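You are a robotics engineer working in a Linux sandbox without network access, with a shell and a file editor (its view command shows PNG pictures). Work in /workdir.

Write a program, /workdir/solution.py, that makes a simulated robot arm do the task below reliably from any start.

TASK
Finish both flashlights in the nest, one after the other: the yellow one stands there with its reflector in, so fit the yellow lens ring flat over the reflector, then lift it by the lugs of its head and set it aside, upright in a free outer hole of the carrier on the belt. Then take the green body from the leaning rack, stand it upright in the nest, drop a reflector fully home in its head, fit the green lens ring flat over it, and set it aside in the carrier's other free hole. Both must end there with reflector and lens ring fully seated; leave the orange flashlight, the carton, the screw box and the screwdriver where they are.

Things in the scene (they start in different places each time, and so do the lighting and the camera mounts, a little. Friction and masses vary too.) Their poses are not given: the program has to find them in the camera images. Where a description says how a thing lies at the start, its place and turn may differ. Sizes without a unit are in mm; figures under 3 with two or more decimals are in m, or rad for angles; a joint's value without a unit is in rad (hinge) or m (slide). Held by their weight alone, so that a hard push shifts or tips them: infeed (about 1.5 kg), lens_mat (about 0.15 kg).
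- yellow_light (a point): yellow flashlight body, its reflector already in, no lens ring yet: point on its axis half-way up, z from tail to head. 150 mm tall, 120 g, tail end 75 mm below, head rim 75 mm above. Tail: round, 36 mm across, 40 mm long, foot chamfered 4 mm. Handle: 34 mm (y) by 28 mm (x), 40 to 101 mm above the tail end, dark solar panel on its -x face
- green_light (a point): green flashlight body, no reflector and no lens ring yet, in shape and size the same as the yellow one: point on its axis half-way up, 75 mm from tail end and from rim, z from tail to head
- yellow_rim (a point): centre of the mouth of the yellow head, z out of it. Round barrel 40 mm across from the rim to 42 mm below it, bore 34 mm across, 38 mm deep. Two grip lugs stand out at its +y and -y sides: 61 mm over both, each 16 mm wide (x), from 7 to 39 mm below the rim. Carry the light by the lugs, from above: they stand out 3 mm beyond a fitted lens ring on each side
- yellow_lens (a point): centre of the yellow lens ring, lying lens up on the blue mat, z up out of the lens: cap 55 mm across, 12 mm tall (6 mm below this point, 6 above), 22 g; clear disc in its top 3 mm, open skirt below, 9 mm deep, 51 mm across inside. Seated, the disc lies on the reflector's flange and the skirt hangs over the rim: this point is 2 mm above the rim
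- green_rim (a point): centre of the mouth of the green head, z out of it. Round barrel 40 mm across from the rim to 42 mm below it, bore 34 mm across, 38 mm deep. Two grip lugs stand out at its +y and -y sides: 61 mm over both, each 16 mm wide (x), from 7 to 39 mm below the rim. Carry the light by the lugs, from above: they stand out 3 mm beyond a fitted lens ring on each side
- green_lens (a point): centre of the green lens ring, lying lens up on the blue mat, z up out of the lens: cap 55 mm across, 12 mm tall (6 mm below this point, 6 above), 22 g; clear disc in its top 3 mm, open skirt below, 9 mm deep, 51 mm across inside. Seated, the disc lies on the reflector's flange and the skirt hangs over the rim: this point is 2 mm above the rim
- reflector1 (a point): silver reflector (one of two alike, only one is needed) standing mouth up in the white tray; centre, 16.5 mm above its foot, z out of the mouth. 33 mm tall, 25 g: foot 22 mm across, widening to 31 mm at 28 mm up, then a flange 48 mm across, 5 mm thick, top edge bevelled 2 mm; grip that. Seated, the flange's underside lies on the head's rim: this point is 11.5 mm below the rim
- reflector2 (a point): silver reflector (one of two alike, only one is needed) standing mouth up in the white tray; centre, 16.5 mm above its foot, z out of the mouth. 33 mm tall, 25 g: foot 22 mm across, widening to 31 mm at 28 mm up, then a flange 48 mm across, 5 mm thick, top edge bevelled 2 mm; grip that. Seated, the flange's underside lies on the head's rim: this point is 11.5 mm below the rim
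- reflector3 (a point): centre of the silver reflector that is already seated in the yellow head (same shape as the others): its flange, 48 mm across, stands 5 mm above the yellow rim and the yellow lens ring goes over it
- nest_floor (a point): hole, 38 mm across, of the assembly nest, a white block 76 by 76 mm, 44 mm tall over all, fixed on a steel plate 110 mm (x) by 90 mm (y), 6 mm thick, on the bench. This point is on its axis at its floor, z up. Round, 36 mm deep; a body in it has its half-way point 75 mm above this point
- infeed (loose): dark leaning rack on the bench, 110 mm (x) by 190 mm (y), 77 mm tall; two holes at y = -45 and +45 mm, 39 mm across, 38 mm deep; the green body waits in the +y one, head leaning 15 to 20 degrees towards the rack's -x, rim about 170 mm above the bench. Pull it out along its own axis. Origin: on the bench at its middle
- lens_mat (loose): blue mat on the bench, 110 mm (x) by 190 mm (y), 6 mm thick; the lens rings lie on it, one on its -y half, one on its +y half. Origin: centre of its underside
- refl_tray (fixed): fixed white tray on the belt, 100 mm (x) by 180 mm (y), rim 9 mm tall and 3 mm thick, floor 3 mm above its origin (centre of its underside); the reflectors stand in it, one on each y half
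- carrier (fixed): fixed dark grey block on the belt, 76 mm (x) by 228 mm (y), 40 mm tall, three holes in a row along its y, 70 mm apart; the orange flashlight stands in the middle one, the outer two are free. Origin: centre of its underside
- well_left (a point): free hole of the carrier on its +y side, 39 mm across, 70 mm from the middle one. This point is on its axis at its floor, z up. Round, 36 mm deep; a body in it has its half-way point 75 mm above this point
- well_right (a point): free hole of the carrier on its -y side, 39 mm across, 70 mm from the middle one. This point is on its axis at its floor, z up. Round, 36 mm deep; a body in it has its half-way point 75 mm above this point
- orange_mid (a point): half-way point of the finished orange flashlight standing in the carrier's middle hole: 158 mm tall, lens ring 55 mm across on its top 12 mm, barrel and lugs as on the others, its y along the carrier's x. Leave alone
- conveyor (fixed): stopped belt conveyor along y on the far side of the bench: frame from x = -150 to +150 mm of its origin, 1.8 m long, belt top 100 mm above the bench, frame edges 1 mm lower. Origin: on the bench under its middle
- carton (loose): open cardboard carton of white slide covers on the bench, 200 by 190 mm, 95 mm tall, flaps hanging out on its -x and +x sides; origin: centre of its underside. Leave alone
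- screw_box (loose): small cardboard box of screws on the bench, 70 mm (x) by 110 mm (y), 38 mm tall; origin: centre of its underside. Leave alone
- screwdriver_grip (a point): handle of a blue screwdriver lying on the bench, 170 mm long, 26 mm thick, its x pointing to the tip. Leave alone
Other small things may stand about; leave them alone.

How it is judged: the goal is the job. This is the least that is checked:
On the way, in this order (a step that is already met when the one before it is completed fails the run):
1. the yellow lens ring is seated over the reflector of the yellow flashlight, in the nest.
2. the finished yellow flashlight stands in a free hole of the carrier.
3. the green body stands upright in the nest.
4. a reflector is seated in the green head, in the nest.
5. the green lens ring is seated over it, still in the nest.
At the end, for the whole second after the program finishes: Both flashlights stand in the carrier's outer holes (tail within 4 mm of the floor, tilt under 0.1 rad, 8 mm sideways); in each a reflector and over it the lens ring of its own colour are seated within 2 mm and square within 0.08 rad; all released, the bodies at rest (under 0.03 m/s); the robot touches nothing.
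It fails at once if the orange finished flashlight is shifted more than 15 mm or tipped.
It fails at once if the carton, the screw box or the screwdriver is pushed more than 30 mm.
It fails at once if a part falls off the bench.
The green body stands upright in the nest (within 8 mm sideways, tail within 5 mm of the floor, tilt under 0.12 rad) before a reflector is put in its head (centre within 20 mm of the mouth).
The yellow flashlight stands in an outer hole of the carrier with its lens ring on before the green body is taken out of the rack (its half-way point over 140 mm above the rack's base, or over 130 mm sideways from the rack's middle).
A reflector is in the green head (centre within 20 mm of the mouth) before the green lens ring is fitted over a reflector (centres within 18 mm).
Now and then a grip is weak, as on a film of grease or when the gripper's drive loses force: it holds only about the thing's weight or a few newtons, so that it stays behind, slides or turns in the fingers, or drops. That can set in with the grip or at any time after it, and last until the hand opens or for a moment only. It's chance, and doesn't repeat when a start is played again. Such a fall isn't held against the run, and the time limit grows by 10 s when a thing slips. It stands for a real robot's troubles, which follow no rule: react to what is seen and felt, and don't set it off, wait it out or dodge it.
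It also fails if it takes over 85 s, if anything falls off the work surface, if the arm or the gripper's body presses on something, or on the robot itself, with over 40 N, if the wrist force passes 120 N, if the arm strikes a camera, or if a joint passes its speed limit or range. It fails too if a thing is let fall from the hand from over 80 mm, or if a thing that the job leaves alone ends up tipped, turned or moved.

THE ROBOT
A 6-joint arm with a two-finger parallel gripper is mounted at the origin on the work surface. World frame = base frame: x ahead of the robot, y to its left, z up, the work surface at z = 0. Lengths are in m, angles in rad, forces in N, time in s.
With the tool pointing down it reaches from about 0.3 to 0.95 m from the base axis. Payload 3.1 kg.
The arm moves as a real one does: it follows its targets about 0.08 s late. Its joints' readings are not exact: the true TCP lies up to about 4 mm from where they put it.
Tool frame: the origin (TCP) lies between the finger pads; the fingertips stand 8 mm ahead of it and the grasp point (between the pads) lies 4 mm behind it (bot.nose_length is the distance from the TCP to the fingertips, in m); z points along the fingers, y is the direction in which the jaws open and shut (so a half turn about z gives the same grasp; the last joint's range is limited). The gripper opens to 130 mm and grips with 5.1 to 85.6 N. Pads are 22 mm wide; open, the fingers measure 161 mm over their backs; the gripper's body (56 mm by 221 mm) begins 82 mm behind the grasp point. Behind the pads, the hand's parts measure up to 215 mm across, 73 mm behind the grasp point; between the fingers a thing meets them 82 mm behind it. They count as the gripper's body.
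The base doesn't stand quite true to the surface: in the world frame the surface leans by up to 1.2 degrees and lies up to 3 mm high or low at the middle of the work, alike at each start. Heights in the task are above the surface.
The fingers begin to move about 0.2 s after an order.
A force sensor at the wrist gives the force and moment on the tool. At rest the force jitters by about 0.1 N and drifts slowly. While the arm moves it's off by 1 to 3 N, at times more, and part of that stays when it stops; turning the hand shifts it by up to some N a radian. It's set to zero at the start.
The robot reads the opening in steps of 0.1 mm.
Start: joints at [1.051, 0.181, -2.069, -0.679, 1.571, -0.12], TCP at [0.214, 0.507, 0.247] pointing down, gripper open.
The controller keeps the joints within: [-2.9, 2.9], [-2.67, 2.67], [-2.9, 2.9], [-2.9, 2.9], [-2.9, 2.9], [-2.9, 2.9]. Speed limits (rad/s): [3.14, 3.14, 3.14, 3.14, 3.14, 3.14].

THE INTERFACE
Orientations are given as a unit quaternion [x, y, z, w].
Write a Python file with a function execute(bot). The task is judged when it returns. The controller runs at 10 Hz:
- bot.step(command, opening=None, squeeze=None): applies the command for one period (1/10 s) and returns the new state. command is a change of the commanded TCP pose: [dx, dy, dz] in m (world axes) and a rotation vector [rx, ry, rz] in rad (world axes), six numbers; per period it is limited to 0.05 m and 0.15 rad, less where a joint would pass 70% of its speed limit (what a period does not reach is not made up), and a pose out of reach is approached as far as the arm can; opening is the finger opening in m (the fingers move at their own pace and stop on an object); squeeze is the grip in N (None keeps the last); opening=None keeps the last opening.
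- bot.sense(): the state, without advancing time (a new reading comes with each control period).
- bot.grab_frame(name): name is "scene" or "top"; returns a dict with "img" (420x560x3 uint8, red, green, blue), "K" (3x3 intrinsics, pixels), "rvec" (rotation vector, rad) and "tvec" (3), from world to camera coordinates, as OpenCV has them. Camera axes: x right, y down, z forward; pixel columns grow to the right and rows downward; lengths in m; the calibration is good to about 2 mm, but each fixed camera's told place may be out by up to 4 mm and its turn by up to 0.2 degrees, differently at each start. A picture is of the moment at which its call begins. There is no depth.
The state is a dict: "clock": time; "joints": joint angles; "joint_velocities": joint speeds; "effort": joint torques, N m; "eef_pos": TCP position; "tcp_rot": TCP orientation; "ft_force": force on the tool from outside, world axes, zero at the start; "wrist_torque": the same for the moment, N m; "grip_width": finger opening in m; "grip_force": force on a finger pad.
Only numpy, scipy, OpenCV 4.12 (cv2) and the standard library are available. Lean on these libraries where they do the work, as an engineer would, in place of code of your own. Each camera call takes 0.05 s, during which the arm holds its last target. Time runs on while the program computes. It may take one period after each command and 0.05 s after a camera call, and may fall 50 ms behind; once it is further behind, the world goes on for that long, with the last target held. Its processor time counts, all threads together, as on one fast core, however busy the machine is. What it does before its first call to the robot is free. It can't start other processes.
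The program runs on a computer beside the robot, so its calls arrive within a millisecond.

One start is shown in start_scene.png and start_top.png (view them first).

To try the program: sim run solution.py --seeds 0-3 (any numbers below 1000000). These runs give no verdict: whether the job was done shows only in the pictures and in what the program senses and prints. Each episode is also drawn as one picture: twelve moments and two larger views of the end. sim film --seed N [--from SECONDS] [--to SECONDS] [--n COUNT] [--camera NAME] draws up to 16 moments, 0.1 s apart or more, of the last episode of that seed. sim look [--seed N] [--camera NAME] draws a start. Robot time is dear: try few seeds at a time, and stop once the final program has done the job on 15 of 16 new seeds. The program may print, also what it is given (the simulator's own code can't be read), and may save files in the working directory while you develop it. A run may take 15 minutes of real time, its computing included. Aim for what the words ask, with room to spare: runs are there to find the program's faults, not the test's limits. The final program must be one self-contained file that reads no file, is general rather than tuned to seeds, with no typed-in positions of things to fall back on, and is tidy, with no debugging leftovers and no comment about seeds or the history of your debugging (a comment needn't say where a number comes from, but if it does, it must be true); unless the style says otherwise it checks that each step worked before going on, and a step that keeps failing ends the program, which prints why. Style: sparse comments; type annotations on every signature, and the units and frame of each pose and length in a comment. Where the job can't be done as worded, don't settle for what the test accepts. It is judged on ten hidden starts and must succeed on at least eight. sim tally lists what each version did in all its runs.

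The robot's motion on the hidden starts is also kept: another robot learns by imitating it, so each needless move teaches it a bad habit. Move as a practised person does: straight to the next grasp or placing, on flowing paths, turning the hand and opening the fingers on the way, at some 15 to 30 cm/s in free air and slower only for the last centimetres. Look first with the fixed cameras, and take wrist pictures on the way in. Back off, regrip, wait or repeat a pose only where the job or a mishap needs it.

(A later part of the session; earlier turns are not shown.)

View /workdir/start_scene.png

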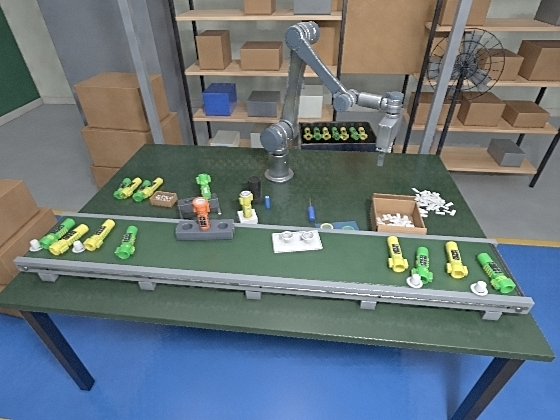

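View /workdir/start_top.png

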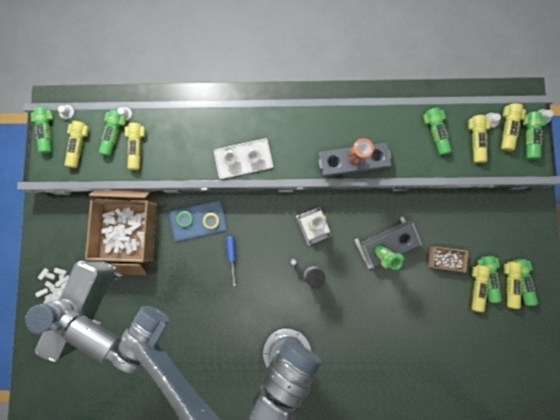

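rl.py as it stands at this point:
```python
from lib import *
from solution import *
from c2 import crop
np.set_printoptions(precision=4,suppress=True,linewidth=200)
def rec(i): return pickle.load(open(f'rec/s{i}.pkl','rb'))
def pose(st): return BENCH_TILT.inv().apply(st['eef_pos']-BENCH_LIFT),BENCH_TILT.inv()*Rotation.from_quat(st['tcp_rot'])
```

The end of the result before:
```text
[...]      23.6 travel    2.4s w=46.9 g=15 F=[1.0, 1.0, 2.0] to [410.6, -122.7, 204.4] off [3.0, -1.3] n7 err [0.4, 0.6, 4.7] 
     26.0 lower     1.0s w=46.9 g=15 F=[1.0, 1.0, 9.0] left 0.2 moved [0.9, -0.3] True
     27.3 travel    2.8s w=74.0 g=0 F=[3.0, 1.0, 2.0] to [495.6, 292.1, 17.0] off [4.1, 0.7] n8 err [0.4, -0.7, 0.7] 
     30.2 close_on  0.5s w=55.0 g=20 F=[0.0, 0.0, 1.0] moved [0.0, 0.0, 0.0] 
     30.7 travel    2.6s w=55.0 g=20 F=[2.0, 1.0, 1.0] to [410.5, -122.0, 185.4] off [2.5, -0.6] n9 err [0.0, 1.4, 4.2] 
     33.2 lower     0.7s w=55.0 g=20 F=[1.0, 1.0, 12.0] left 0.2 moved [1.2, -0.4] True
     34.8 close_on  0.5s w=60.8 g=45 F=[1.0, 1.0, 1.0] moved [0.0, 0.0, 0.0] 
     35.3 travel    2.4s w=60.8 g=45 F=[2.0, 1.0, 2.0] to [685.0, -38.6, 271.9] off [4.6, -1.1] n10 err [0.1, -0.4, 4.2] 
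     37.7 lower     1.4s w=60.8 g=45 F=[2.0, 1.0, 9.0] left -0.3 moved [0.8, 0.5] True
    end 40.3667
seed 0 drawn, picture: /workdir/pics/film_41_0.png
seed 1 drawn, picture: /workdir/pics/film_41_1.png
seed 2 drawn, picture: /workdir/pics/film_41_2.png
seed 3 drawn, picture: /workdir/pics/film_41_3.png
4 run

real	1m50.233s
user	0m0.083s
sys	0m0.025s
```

```bash
cd /workdir; cat >> rl.py <<'E'
def dump(i,t0,t1):
    log,fr,ev=rec(i)
    for l in log:
        if t0<=l['clock']<=t1:
            p,R=pose(l);print(f"{l['clock']:.2f}",(p*1000).round(1),((l['tgt']-p)*1000).round(1),np.degrees(R.apply([0,0,-1])[:2]).round(2),np.degrees(R.as_euler('xyz')[2]).round(1),l['ft_force'].round(1),l['wrist_torque'].round(2),round(l['grip_width']*1000,1),round(l['grip_force'],1))
def ends(ids):
    rows=[]
    for i in ids:
        log,fr,ev=rec(i);S=View([fr[-1][2]]);T=View([fr[-2][2]]);c=find_carrier(View([fr[0][2]]),WORK_AREA&(GRID_X>.59))
        im=np.hstack([crop(S,[*c[:2],.2],5,400,330),crop(T,[*c[:2],.22],3,330,330)]);cv2.putText(im,str(i),(5,25),0,.8,(255,255,255),2);rows.append(im)
    rows+=[rows[0]*0]*(-len(rows)%2);cv2.imwrite('t.png',np.vstack([np.hstack(rows[i:i+2]) for i in range(0,len(rows),2)]))
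E
python3 - <<'E'
from rl import *
dump(3,14.6,20.8);print();dump(2,17.6,21.6);print();dump(0,31.8,33.2);print();dump(0,11,12.2);ends(range(4))
E
```

View /workdir/t.png

```text
14.62 [ 412.9 -319.9  169.5] [ 2.   2.1 -7.8] [-18.8    1.71] -4.2 [ 0.1 -1.6 -0.1] [ 0.04  0.42 -0.02] 82.0 0.0
14.77 [ 415.2 -320.3  161.2] [ 1.5  2.5 -6.3] [-18.93   1.72] -4.2 [-0.1 -1.4  0.9] [ 0.02  0.37 -0.03] 82.0 0.0
14.87 [ 416.8 -319.3  154.3] [ 1.6  1.4 -4.4] [-18.88   1.56] -4.2 [-0.3 -1.3 -0.1] [ 0.06  0.4  -0.02] 82.0 0.0
14.97 [ 418.2 -318.6  149.2] [ 1.2  0.7 -2.6] [-18.86   1.46] -4.1 [-0.3 -0.8 -0.2] [ 0.05  0.4  -0.  ] 82.0 0.0
15.07 [ 419.3 -318.2  146. ] [ 0.7  0.2 -1.3] [-18.86   1.41] -4.0 [-0.1 -1.5 -0.1] [ 0.04  0.4  -0.02] 82.0 0.0
15.17 [ 419.9 -317.9  144.5] [ 0.4 -0.  -0.4] [-18.87   1.38] -4.0 [ 0.3 -1.   0.4] [ 0.04  0.4  -0.01] 82.0 0.0
15.27 [ 420.1 -317.8  144. ] [ 0.2 -0.2  0.1] [-18.88   1.37] -4.0 [ 0.1 -1.2  0.4] [ 0.04  0.4  -0.02] 82.0 0.0
15.37 [ 420.1 -317.7  144. ] [ 0.1 -0.2  0.1] [-18.89   1.37] -4.0 [ 0.2 -1.2  0.5] [ 0.04  0.4  -0.02] 82.0 0.0
15.47 [ 420.2 -317.6  144. ] [ 0.1 -0.4  0.1] [-18.9    1.35] -4.0 [ 1.2 -0.4  0.3] [0.13 0.28 0.02] 63.4 0.0
15.57 [ 420.2 -317.7  144. ] [ 0.1 -0.3  0.1] [-18.9    1.36] -4.0 [ 0.2 -1.2  0.2] [ 0.03  0.38 -0.01] 60.8 44.8
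15.67 [ 420.2 -317.7  144. ] [ 0.1 -0.3  0.1] [-18.9    1.36] -4.0 [ 0.5 -1.2  0.3] [ 0.03  0.38 -0.01] 60.8 44.8
15.77 [ 420.1 -317.6  144.1] [-0.5 -0.3  1.7] [-18.9    1.36] -4.0 [ 0.7 -1.1 -1.1] [ 0.06  0.4  -0.01] 60.8 44.8
15.87 [ 419.4 -316.9  146. ] [-1.2 -0.9  3.9] [-18.85   1.27] -3.9 [ 0.7 -1.2 -1.5] [ 0.04  0.37 -0.01] 60.8 44.8
15.97 [ 417.4 -316.4  151.2] [-1.7 -1.3  6. ] [-18.83   1.24] -3.9 [ 1.7 -2.4 -1.4] [-0.14  0.17 -0.07] 60.8 44.8
16.07 [ 414.1 -315.9  159.3] [-1.9 -1.6  7.7] [-18.82   1.23] -3.9 [ 1.5 -2.8 -2.3] [-0.43 -0.12 -0.16] 60.8 44.8
16.17 [ 410.6 -315.7  169.9] [-2.  -1.5  9. ] [-18.82   1.25] -3.9 [ 2.  -2.7 -1.3] [-0.44 -0.06 -0.17] 60.8 44.8
16.27 [ 406.8 -314.8  181.9] [-1.1 -1.5 10.9] [-18.73   1.2 ] -4.1 [ 0.1 -1.2 -1.3] [ 0.03  0.54 -0.04] 60.8 44.8
16.37 [ 403.9 -312.9  195.8] [-0.3  0.1 11.8] [-18.63   1.28] -4.9 [-0.5 -1.9 -0.7] [ 0.02  0.5  -0.02] 60.8 44.8
16.47 [ 402.  -308.8  210.5] [ 0.8  3.  11.3] [-18.27   1.63] -7.0 [-0.1 -1.8 -1.3] [ 0.02  0.48 -0.03] 60.8 44.8
16.57 [ 401.5 -300.9  224. ] [ 1.5  5.7 10. ] [-17.61   2.15] -10.6 [ 0.4 -1.8 -0.1] [ 0.02  0.45 -0.03] 60.8 44.8
16.67 [ 401.6 -289.6  235.4] [1.8 7.3 8.5] [-16.62   2.77] -15.7 [-0.3 -2.2 -0.1] [ 0.07  0.43 -0.02] 60.8 44.8
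16.77 [ 402.1 -276.3  244.8] [1.9 7.9 7.8] [-15.38   3.35] -21.7 [ 0.3 -1.6 -0.8] [ 0.08  0.4  -0.02] 60.8 44.8
16.87 [ 402.6 -262.3  253. ] [1.9 8.1 7.1] [-14.04   3.85] -28.0 [ 0.1 -0.9 -1.5] [ 0.11  0.36 -0.02] 60.8 44.8
16.97 [ 403.3 -247.8  259.8] [1.9 8.6 5.7] [-12.65   4.21] -34.3 [-0.1 -1.4 -0.2] [ 0.11  0.32 -0.02] 60.8 44.8
17.07 [ 403.9 -232.8  264.3] [1.9 8.9 3.7] [-11.23   4.42] -40.6 [-0.4 -1.3 -0.3] [ 0.11  0.29 -0.02] 60.8 44.8
17.17 [ 404.5 -217.5  265.6] [1.8 8.8 1.1] [-9.79  4.47] -46.8 [ 0.3 -1.  -1.7] [ 0.12  0.23 -0.02] 60.8 44.8
17.27 [ 405.3 -202.4  263.1] [ 1.7  7.9 -1.5] [-8.35  4.34] -52.9 [ 0.2 -2.3 -1.6] [ 0.12  0.21 -0.02] 60.8 44.8
17.37 [ 407.  -188.1  258.6] [ 0.4  6.5 -5.5] [-7.12  4.1 ] -58.9 [-0.4 -1.8 -0.9] [ 0.13  0.21 -0.01] 60.8 44.8
17.47 [ 408.9 -175.3  251.1] [-1.   5.8 -8.7] [-6.01  3.59] -65.0 [-0.2 -2.3 -1.3] [ 0.05  0.16 -0.01] 60.8 44.8
17.57 [ 409.3 -163.3  240.2] [-0.9  5.4 -9.2] [-4.64  2.98] -71.1 [-1.1 -1.3 -1. ] [ 0.09  0.11 -0.02] 60.8 44.8
17.67 [ 409.5 -151.7  228.4] [-0.7  5.2 -9.1] [-3.32  2.23] -77.1 [-0.3 -2.4 -0.9] [ 0.06  0.09 -0.01] 60.8 44.8
17.77 [ 409.1 -140.9  216.1] [ 0.1  4.2 -8.3] [-1.98  1.41] -82.7 [-0.2 -1.5 -1.4] [ 0.06  0.08 -0.  ] 60.8 44.8
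17.87 [ 409.4 -132.   204.9] [ 0.1  2.4 -7.9] [-1.1   0.68] -87.4 [-1.6 -0.7 -1.3] [ 0.03  0.03 -0.  ] 60.8 44.8
17.97 [ 409.6 -125.9  194.6] [ 0.1  0.3 -6.9] [-0.52  0.14] -90.6 [-0.9 -1.9 -1.2] [ 0.02  0.03 -0.01] 60.8 44.8
18.12 [ 410.2 -123.1  185.7] [-0.3 -0.7 -5.7] [-0.3  -0.05] -92.4 [-0.7 -2.2  0.2] [-0.03 -0.03 -0.  ] 60.8 44.8
18.22 [ 410.1 -122.2  178.4] [-0.  -1.2 -4.4] [-0.12 -0.15] -92.9 [-0.6 -1.7 -1.2] [ 0.04  0.02 -0.  ] 60.8 44.8
18.32 [ 409.9 -122.5  172.4] [ 0.1 -0.8 -3.2] [-0.05 -0.12] -93.1 [-0.6 -1.3 -0.9] [ 0.01  0.02 -0.01] 60.8 44.8
18.42 [ 409.4 -123.9  167.9] [ 0.6  0.6 -1.8] [ 0.03 -0.01] -93.3 [-1.5 -2.3 -1.5] [-0.02 -0.01 -0.01] 60.8 44.8
18.52 [ 409.3 -124.6  165. ] [ 0.7  1.2 -1.8] [0.08 0.18] -93.3 [-1.3 -1.6  0.5] [0.09 0.24 0.  ] 60.8 44.8
18.62 [ 409.3 -125.   162.9] [ 0.7  1.6 -2.8] [0.   0.35] -93.2 [-19.3   2.8  29. ] [ 1.12  5.15 -0.08] 60.8 44.4
18.72 [ 408.8 -124.5  161.6] [-0.3  1.5 -0.4] [-0.01  0.33] -92.9 [-14.5   2.6  23.5] [ 1.08  4.   -0.02] 60.7 44.7
18.82 [ 408.1 -123.8  161.5] [-1.1  1.1  0.6] [-0.03  0.23] -92.9 [-3.  -0.8  3. ] [0.27 0.66 0.01] 60.7 44.9
18.92 [ 407.3 -123.2  161.3] [-0.5  0.6 -0.2] [-0.01  0.16] -92.9 [-0.6 -2.1 -0.8] [-0.05 -0.05 -0.02] 60.7 44.9
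19.02 [ 406.5 -122.6  159.8] [ 0.4 -0.1 -1.6] [0.07 0.08] -92.9 [-1.4 -1.9 -1. ] [-0.08  0.03 -0.01] 60.7 44.9
19.12 [ 406.5 -122.5  157.1] [ 0.3 -0.2 -1.9] [0.03 0.07] -93.0 [-1.4 -2.1 -0.9] [-0.15  0.05 -0.01] 60.7 44.9
19.22 [ 406.8 -122.5  153.1] [ 0.  -0.1 -4. ] [-0.02  0.09] -93.0 [-1.4 -2.5 -0.4] [-0.23  0.09 -0.  ] 60.7 44.9
19.32 [ 406.6 -122.3  146.9] [ 0.2 -0.4 -3.8] [0.03 0.06] -93.1 [-1.1 -2.9 -1.1] [-0.3   0.13 -0.01] 60.7 44.9
19.42 [ 406.6 -122.3  140.8] [ 0.1 -0.5 -3.7] [0.03 0.04] -93.1 [-1.5 -3.1 -0.7] [-0.31  0.14  0.  ] 60.7 44.9
19.52 [ 406.5 -122.4  135.6] [ 0.2 -0.6 -2.1] [0.04 0.  ] -93.1 [-1.  -2.8 -1.2] [-0.3   0.06 -0.01] 60.7 44.9
19.62 [ 406.5 -122.5  132.4] [ 0.2 -0.5 -1.1] [ 0.03 -0.01] -93.1 [-1.2 -2.5 -1.1] [-0.24  0.04 -0.  ] 60.7 44.9
19.72 [ 406.5 -122.6  130.5] [ 0.1 -0.5 -0.7] [ 0.01 -0.01] -93.2 [-1.1 -2.1 -0.9] [-0.2   0.07 -0.01] 60.7 44.9
19.82 [ 407.2 -123.2  130.1] [-0.5  0.1 -1.8] [-0.17  0.12] -93.2 [-9.9  0.3 21.6] [ 0.44  3.16 -0.04] 60.7 44.7
19.92 [ 407.3 -123.5  130.1] [-0.6  0.4 -1.8] [-0.26  0.23] -93.2 [-15.2   2.4  32.1] [ 0.96  4.86 -0.04] 60.7 44.7
20.02 [ 407.2 -123.5  130.1] [-0.6  0.4 -1.8] [-0.27  0.24] -93.2 [-14.6   2.5  31.2] [ 0.93  4.74 -0.04] 60.7 44.7
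20.12 [ 407.7 -121.4  128.8] [-1.  -1.7 -0.5] [-0.29 -0.24] -93.1 [-0.9 -1.9 -0.3] [ 0.01 -0.01 -0.01] 76.5 0.0
20.22 [ 406.3 -121.8  128.4] [ 0.4 -1.3  2.9] [-0.04 -0.2 ] -93.2 [-1.5 -1.5 -1.4] [-0.    0.03 -0.01] 81.3 0.0
20.32 [ 404.8 -122.1  131.7] [ 1.9 -1.   6.8] [ 0.28 -0.09] -93.2 [-1.7 -1.1 -1.2] [ 0.01  0.03 -0.  ] 82.0 0.0
20.42 [ 405.  -122.3  140.8] [ 1.8 -0.6 10.4] [ 0.26 -0.11] -93.2 [-1.3 -2.  -1.4] [0.01 0.02 0.  ] 82.0 0.0
20.52 [ 405.7 -122.1  154.4] [ 2.7  1.4 12.6] [ 0.25 -0.04] -93.2 [-1.3 -2.  -0.2] [ 0.01  0.   -0.01] 82.0 0.0
20.62 [ 408.9 -118.9  169.9] [ 4.5  4.6 11.4] [0.16 0.01] -93.2 [-1.1 -2.1 -0.1] [-0.03  0.02 -0.01] 82.0 0.0
20.72 [ 415.6 -110.7  182.8] [7.3 8.9 7.9] [0.09 0.06] -93.3 [-2.3 -2.7  0.3] [-0.05  0.03 -0.01] 82.0 0.0

17.72 [447.2  95.2 184.1] [ 1.1 -1.3 -5.3] [-0.08 -0.09] -81.7 [-1.8  0.2 -0.1] [ 0.01 -0.09 -0.01] 61.3 45.0
17.82 [447.6  95.3 176.9] [ 0.8 -1.4 -4. ] [ 0.02 -0.11] -82.0 [-2.   0.4 -1.5] [ 0.01 -0.01 -0.01] 61.3 45.0
17.92 [447.7  94.6 171.7] [ 0.6 -0.7 -1.8] [ 0.06 -0.11] -82.1 [-2.3  0.1 -1.5] [0.01 0.   0.01] 61.3 45.0
18.02 [448.3  93.2 168.8] [ 0.1  0.7 -1.9] [-0.02  0.18] -82.2 [-2.4 -0.3 -0.7] [-0.04 -0.01  0.  ] 61.3 45.0
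18.12 [448.3  93.3 165.8] [ 0.   0.6 -1.9] [-0.02  0.13] -82.2 [-2.   0.6 -1.1] [-0.02 -0.01 -0.01] 61.3 45.0
18.22 [448.3  93.1 162.8] [ 0.1  0.8 -2. ] [-0.02  0.18] -82.1 [-8.6 -1.8 10.3] [-0.66  2.05 -0.01] 61.3 44.9
18.32 [447.8  93.  161.6] [-0.3  0.6  0.1] [-0.04  0.18] -81.8 [-11.7  -2.2  15. ] [-0.85  2.87 -0.04] 61.3 44.9
18.42 [447.2  93.  161.5] [-1.   0.2  1.1] [-0.02  0.18] -81.9 [-4.5 -1.7  2.5] [-0.68  0.64 -0.03] 61.3 44.9
18.52 [446.3  92.9 161.4] [-0.5  0.1  0.2] [0.01 0.17] -82.0 [-2.8 -0.8  1.3] [-0.46  0.19 -0.01] 61.3 45.0
18.62 [446.   92.9 161. ] [-0.1  0.1 -1.8] [-0.07  0.13] -81.9 [-7.6 -2.3  9.8] [-0.73  1.52 -0.01] 61.3 44.9
18.72 [446.   92.7 160.7] [-0.9 -0.1 -0.8] [-0.2   0.13] -81.9 [-9.7 -2.6 15.8] [-0.79  2.23  0.04] 61.3 44.9
18.82 [445.7  92.5 160.8] [-1.6 -0.4  0.1] [-0.2   0.09] -81.9 [-3.1 -1.   4.7] [-0.46  0.31 -0.  ] 61.3 45.0
18.92 [445.1  92.3 160.8] [-1.2 -0.3 -0.9] [-0.19  0.07] -82.3 [-1.6 -0.9  3.8] [-0.41 -0.27 -0.03] 61.3 45.0
19.02 [443.9  92.2 159.6] [ 0.1 -0.2 -0.7] [-0.03  0.05] -82.2 [-0.9 -0.8 -0.8] [-0.42 -0.46 -0.02] 61.3 45.0
19.12 [444.   92.2 158. ] [ 0.1 -0.3 -2.2] [-0.06  0.03] -82.2 [-1.1 -1.  -0.4] [-0.42 -0.37 -0.  ] 61.3 45.0
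19.22 [444.1  92.2 153.9] [-0.  -0.4 -4.1] [-0.07  0.02] -82.2 [-1.1 -1.1 -0.2] [-0.4  -0.35 -0.  ] 61.3 45.0
19.32 [444.1  92.  147.8] [ 0.1 -0.3 -4. ] [-0.03  0.02] -82.2 [-0.6 -0.9 -0.5] [-0.41 -0.49 -0.01] 61.3 45.0
19.42 [444.2  92.  141.6] [ 0.1 -0.4 -3.8] [-0.02  0.01] -82.2 [-0.6 -1.1 -1. ] [-0.41 -0.53  0.01] 61.3 45.0
19.52 [444.3  91.8 136.3] [ 0.1 -0.4 -2.4] [-0.    0.01] -82.2 [-0.3 -1.1 -0.6] [-0.38 -0.6  -0.  ] 61.3 45.0
19.62 [444.3  91.8 132.9] [ 0.1 -0.4 -1.3] [ 0. -0.] -82.2 [-0.7 -1.  -0.6] [-0.36 -0.59 -0.01] 61.3 45.0
19.72 [444.4  91.7 130.8] [ 0.2 -0.4 -0.8] [ 0.01 -0.01] -82.1 [-0.4 -1.2 -0.5] [-0.33 -0.55 -0.01] 61.3 45.0
19.82 [444.6  91.7 129.5] [ 0.1 -0.6 -1. ] [-0.04 -0.03] -82.1 [-3.9 -0.6  7.6] [-0.28  0.7  -0.01] 61.3 44.9
19.92 [445.2  91.8 129.5] [-0.5 -0.7 -0.9] [-0.18 -0.06] -82.1 [-7.  -0.3 14.9] [-0.3   1.7  -0.02] 61.3 44.9
20.02 [445.2  91.8 129.5] [-0.5 -0.7 -0.9] [-0.19 -0.06] -82.1 [-6.9 -0.3 14.4] [-0.31  1.67 -0.02] 61.3 44.9
20.12 [444.5  92.1 128.5] [ 0.2 -1.   0. ] [-0.04 -0.13] -82.1 [-2.3  0.3  0.1] [-0.   -0.03 -0.  ] 76.8 0.0
20.22 [443.6  92.  128.3] [ 1.1 -0.9  3.3] [ 0.12 -0.1 ] -82.1 [-2.5  0.5 -0.8] [-0.01  0.02 -0.  ] 81.3 0.0
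20.32 [442.2  91.7 131.6] [ 2.5 -0.6  7.3] [ 0.36 -0.05] -82.1 [-2.4  0.3 -0.4] [ 0.    0.   -0.01] 82.0 0.0
20.42 [442.8  91.6 140.9] [ 2.1 -0.7 10.5] [ 0.31 -0.04] -82.1 [-2.6  0.2 -0.3] [ 0.02 -0.01 -0.  ] 82.0 0.0
20.52 [443.8  91.5 154.6] [ 3.  -2.6 12.6] [ 0.28 -0.22] -82.1 [-2.9  0.6 -1. ] [ 0.02  0.   -0.01] 82.0 0.0
20.62 [447.   90.4 170. ] [ 5.4 -7.4 11.5] [ 0.2  -0.39] -81.9 [-3.2  8.6  0.1] [0.8  0.07 0.01] 82.0 0.0
20.72 [454.7  82.3 182.8] [  8.4 -11.    7.9] [ 0.1  -0.34] -81.9 [-2.2  1.   0.5] [ 0.   -0.02  0.  ] 82.0 0.0
20.82 [467.1  69.4 191. ] [ 11.6 -14.6   3.8] [ 0.02 -0.34] -81.8 [-3.7  1.1  1.2] [ 0.02  0.05 -0.  ] 82.0 0.0
20.92 [483.7  52.  194.9] [ 13.2 -16.9   0.6] [-0.08 -0.34] -81.8 [-2.2  0.8  1.1] [ 0.02 -0.    0.  ] 73.6 0.0
21.02 [502.2  32.3 195.2] [ 13.9 -17.5  -0.3] [-0.06 -0.34] -81.8 [-1.4  1.6  0.8] [ 0.02 -0.02 -0.01] 72.2 0.0
21.12 [521.2  11.7 194.4] [ 13.9 -17.5  -0.4] [-0.04 -0.33] -81.8 [-2.5  0.4  0.6] [ 0.01 -0.02 -0.01] 72.1 0.0
21.22 [540.4  -9.  193.2] [ 13.8 -17.2  -0.5] [-0.04 -0.33] -81.8 [-3.2  1.7  0.2] [ 0.02 -0.03 -0.01] 72.0 0.0
21.32 [559.5 -30.  191.9] [ 13.8 -16.6  -0.5] [-0.04 -0.33] -81.9 [-2.7  1.5  0.7] [ 0.02 -0.04 -0.  ] 72.0 0.0
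21.42 [578.5 -51.7 190.6] [ 13.9 -15.3  -0.5] [-0.01 -0.18] -81.9 [-2.   0.8  0.2] [-0.   -0.03 -0.02] 72.0 0.0
21.52 [597.4 -72.5 189.2] [ 13.8 -14.7  -0.5] [ 0.02 -0.06] -81.9 [-1.5  0.6 -0.3] [ 0.03 -0.03 -0.01] 72.0 0.0

31.80 [462.3 -92.1 194.4] [ 2.  -6.1 -2.6] [ 0.08 -0.06] -84.0 [ 0.8 -9.4  0.6] [-0.31 -0.02 -0.09] 54.1 20.0
31.90 [465.1 -97.2 190.6] [-0.5 -2.6 -4.7] [-0.15 -0.11] -84.2 [ 1.3 -9.5  0.4] [-0.33 -0.1  -0.09] 54.1 20.0
32.00 [465.3 -99.7 184.8] [-0.7 -0.2 -4.3] [-0.09  0.05] -84.3 [ 0.5 -9.4 -0.2] [-0.3  -0.01 -0.09] 54.1 20.0
32.10 [465.  -99.8 178.8] [-0.4 -0.1 -4.2] [-0.05  0.05] -84.3 [ 0.5 -9.4 -0.1] [-0.31 -0.02 -0.08] 54.1 20.0
32.20 [464.6 -99.6 173. ] [ 0.  -0.2 -2.7] [0.02 0.02] -84.3 [ 0.4 -9.3 -0.5] [-0.29 -0.01 -0.08] 54.1 20.0
32.30 [464.5 -99.6 169.3] [ 0.1 -0.2 -1.5] [0.03 0.02] -84.3 [ 0.9 -9.4 -0.4] [-0.29 -0.02 -0.09] 54.1 20.0
32.40 [464.5 -99.6 167.1] [ 0.1 -0.2 -0.8] [0.01 0.02] -84.3 [ 0.6 -9.1 -0.2] [-0.29 -0.01 -0.09] 54.1 20.0
32.50 [464.6 -99.6 165.7] [ 0.  -0.2 -0.9] [-0.01  0.03] -84.3 [ 0.4 -9.2  0. ] [-0.31 -0.01 -0.09] 54.1 20.0
32.60 [464.6 -99.6 164.2] [ 0.1 -0.3 -0.9] [-0.01  0.02] -84.3 [ 0.4 -9.8  0.2] [-0.32 -0.03 -0.09] 54.1 20.0
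32.70 [464.9 -99.7 163.1] [-0.3 -0.1 -1.3] [-0.08  0.04] -84.3 [ 0.4 -9.3  2.7] [-0.29  0.08 -0.1 ] 54.1 20.0
32.80 [464.8 -99.7 161.5] [-0.1 -0.2 -1. ] [-0.06  0.03] -84.3 [ 0.  -9.5  2.3] [-0.31  0.08 -0.09] 54.1 20.0
32.90 [464.7 -99.6 160.2] [-0.1 -0.2 -0.9] [-0.04  0.03] -84.4 [ 0.  -9.5  2.4] [-0.33  0.08 -0.08] 54.1 20.0
33.00 [464.6 -99.6 158.8] [-0.  -0.3 -0.8] [-0.03  0.01] -84.4 [ 0.2 -9.5  2.6] [-0.34  0.05 -0.08] 54.1 20.0
33.10 [464.8 -99.7 158.1] [-0.1 -0.2 -0.2] [-0.05  0.03] -84.4 [-0.6 -9.1  5.6] [-0.3   0.39 -0.09] 54.1 21.8
33.20 [464.8 -99.7 158.1] [-0.1 -0.2 -0.2] [-0.06  0.03] -84.4 [-0.8 -9.3  5.6] [-0.31  0.41 -0.09] 54.1 21.8

11.00 [610.6 284.4 270.5] [-0.4  0.1 -3.9] [-0.04  0.04] -84.5 [ 0.6 -9.5 -2.2] [-0.32 -0.01 -0.09] 60.7 45.0
11.10 [610.4 284.4 265.8] [-0.2  0.1 -2.2] [-0.02  0.03] -84.5 [  0.3 -10.   -2. ] [-0.32  0.   -0.08] 60.7 45.0
11.20 [610.5 284.5 262.8] [-0.2 -0.  -2.2] [-0.05  0.  ] -84.5 [ 0.2 -9.2 -1.6] [-0.31 -0.   -0.09] 60.7 45.0
11.30 [610.4 284.5 259.7] [-0.2 -0.1 -2.1] [-0.04  0.  ] -84.5 [ 0.2 -9.6 -1.3] [-0.3  -0.01 -0.08] 60.7 45.0
11.40 [610.3 284.5 256.6] [-0.1 -0.1 -2. ] [-0.02  0.  ] -84.4 [ 0.5 -9.6 -1.4] [-0.33 -0.01 -0.08] 60.7 45.0
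11.50 [610.3 284.5 253.5] [-0.  -0.1 -1.9] [-0.01  0.  ] -84.4 [ 0.4 -9.4 -2. ] [-0.32 -0.01 -0.08] 60.7 45.0
11.60 [610.5 284.6 249.7] [-0.3 -0.2 -4.1] [-0.07 -0.02] -84.4 [ 0.3 -9.4 -0.6] [-0.31 -0.04 -0.09] 60.7 45.0
11.70 [610.2 284.5 243.3] [ 0.  -0.1 -3.6] [0. 0.] -84.4 [ 0.4 -9.8 -1.5] [-0.31 -0.02 -0.09] 60.7 45.0
11.80 [610.2 284.6 237.3] [ 0.1 -0.1 -3.6] [0.01 0.01] -84.4 [ 0.7 -9.4 -1.3] [-0.3  -0.02 -0.1 ] 60.7 45.0
11.90 [610.  284.5 231.9] [ 0.2 -0.1 -2. ] [0.05 0.02] -84.4 [ 0.9 -9.7 -1.9] [-0.32 -0.02 -0.09] 60.7 45.0
12.00 [610.8 285.  230.2] [-0.5 -0.5 -2.7] [-0.15 -0.06] -84.4 [ -3.  -11.    9.1] [-0.82  1.38 -0.11] 60.7 45.0
12.10 [610.7 285.5 230.2] [-0.4 -1.  -2.7] [-0.29  0.02] -84.3 [ -7.  -13.5  14.7] [-1.47  2.63 -0.15] 60.7 45.0
12.20 [610.7 285.6 230.1] [-0.4 -1.1 -2.7] [-0.3   0.01] -84.3 [ -7.3 -13.   15.2] [-1.46  2.79 -0.09] 60.7 45.0
```

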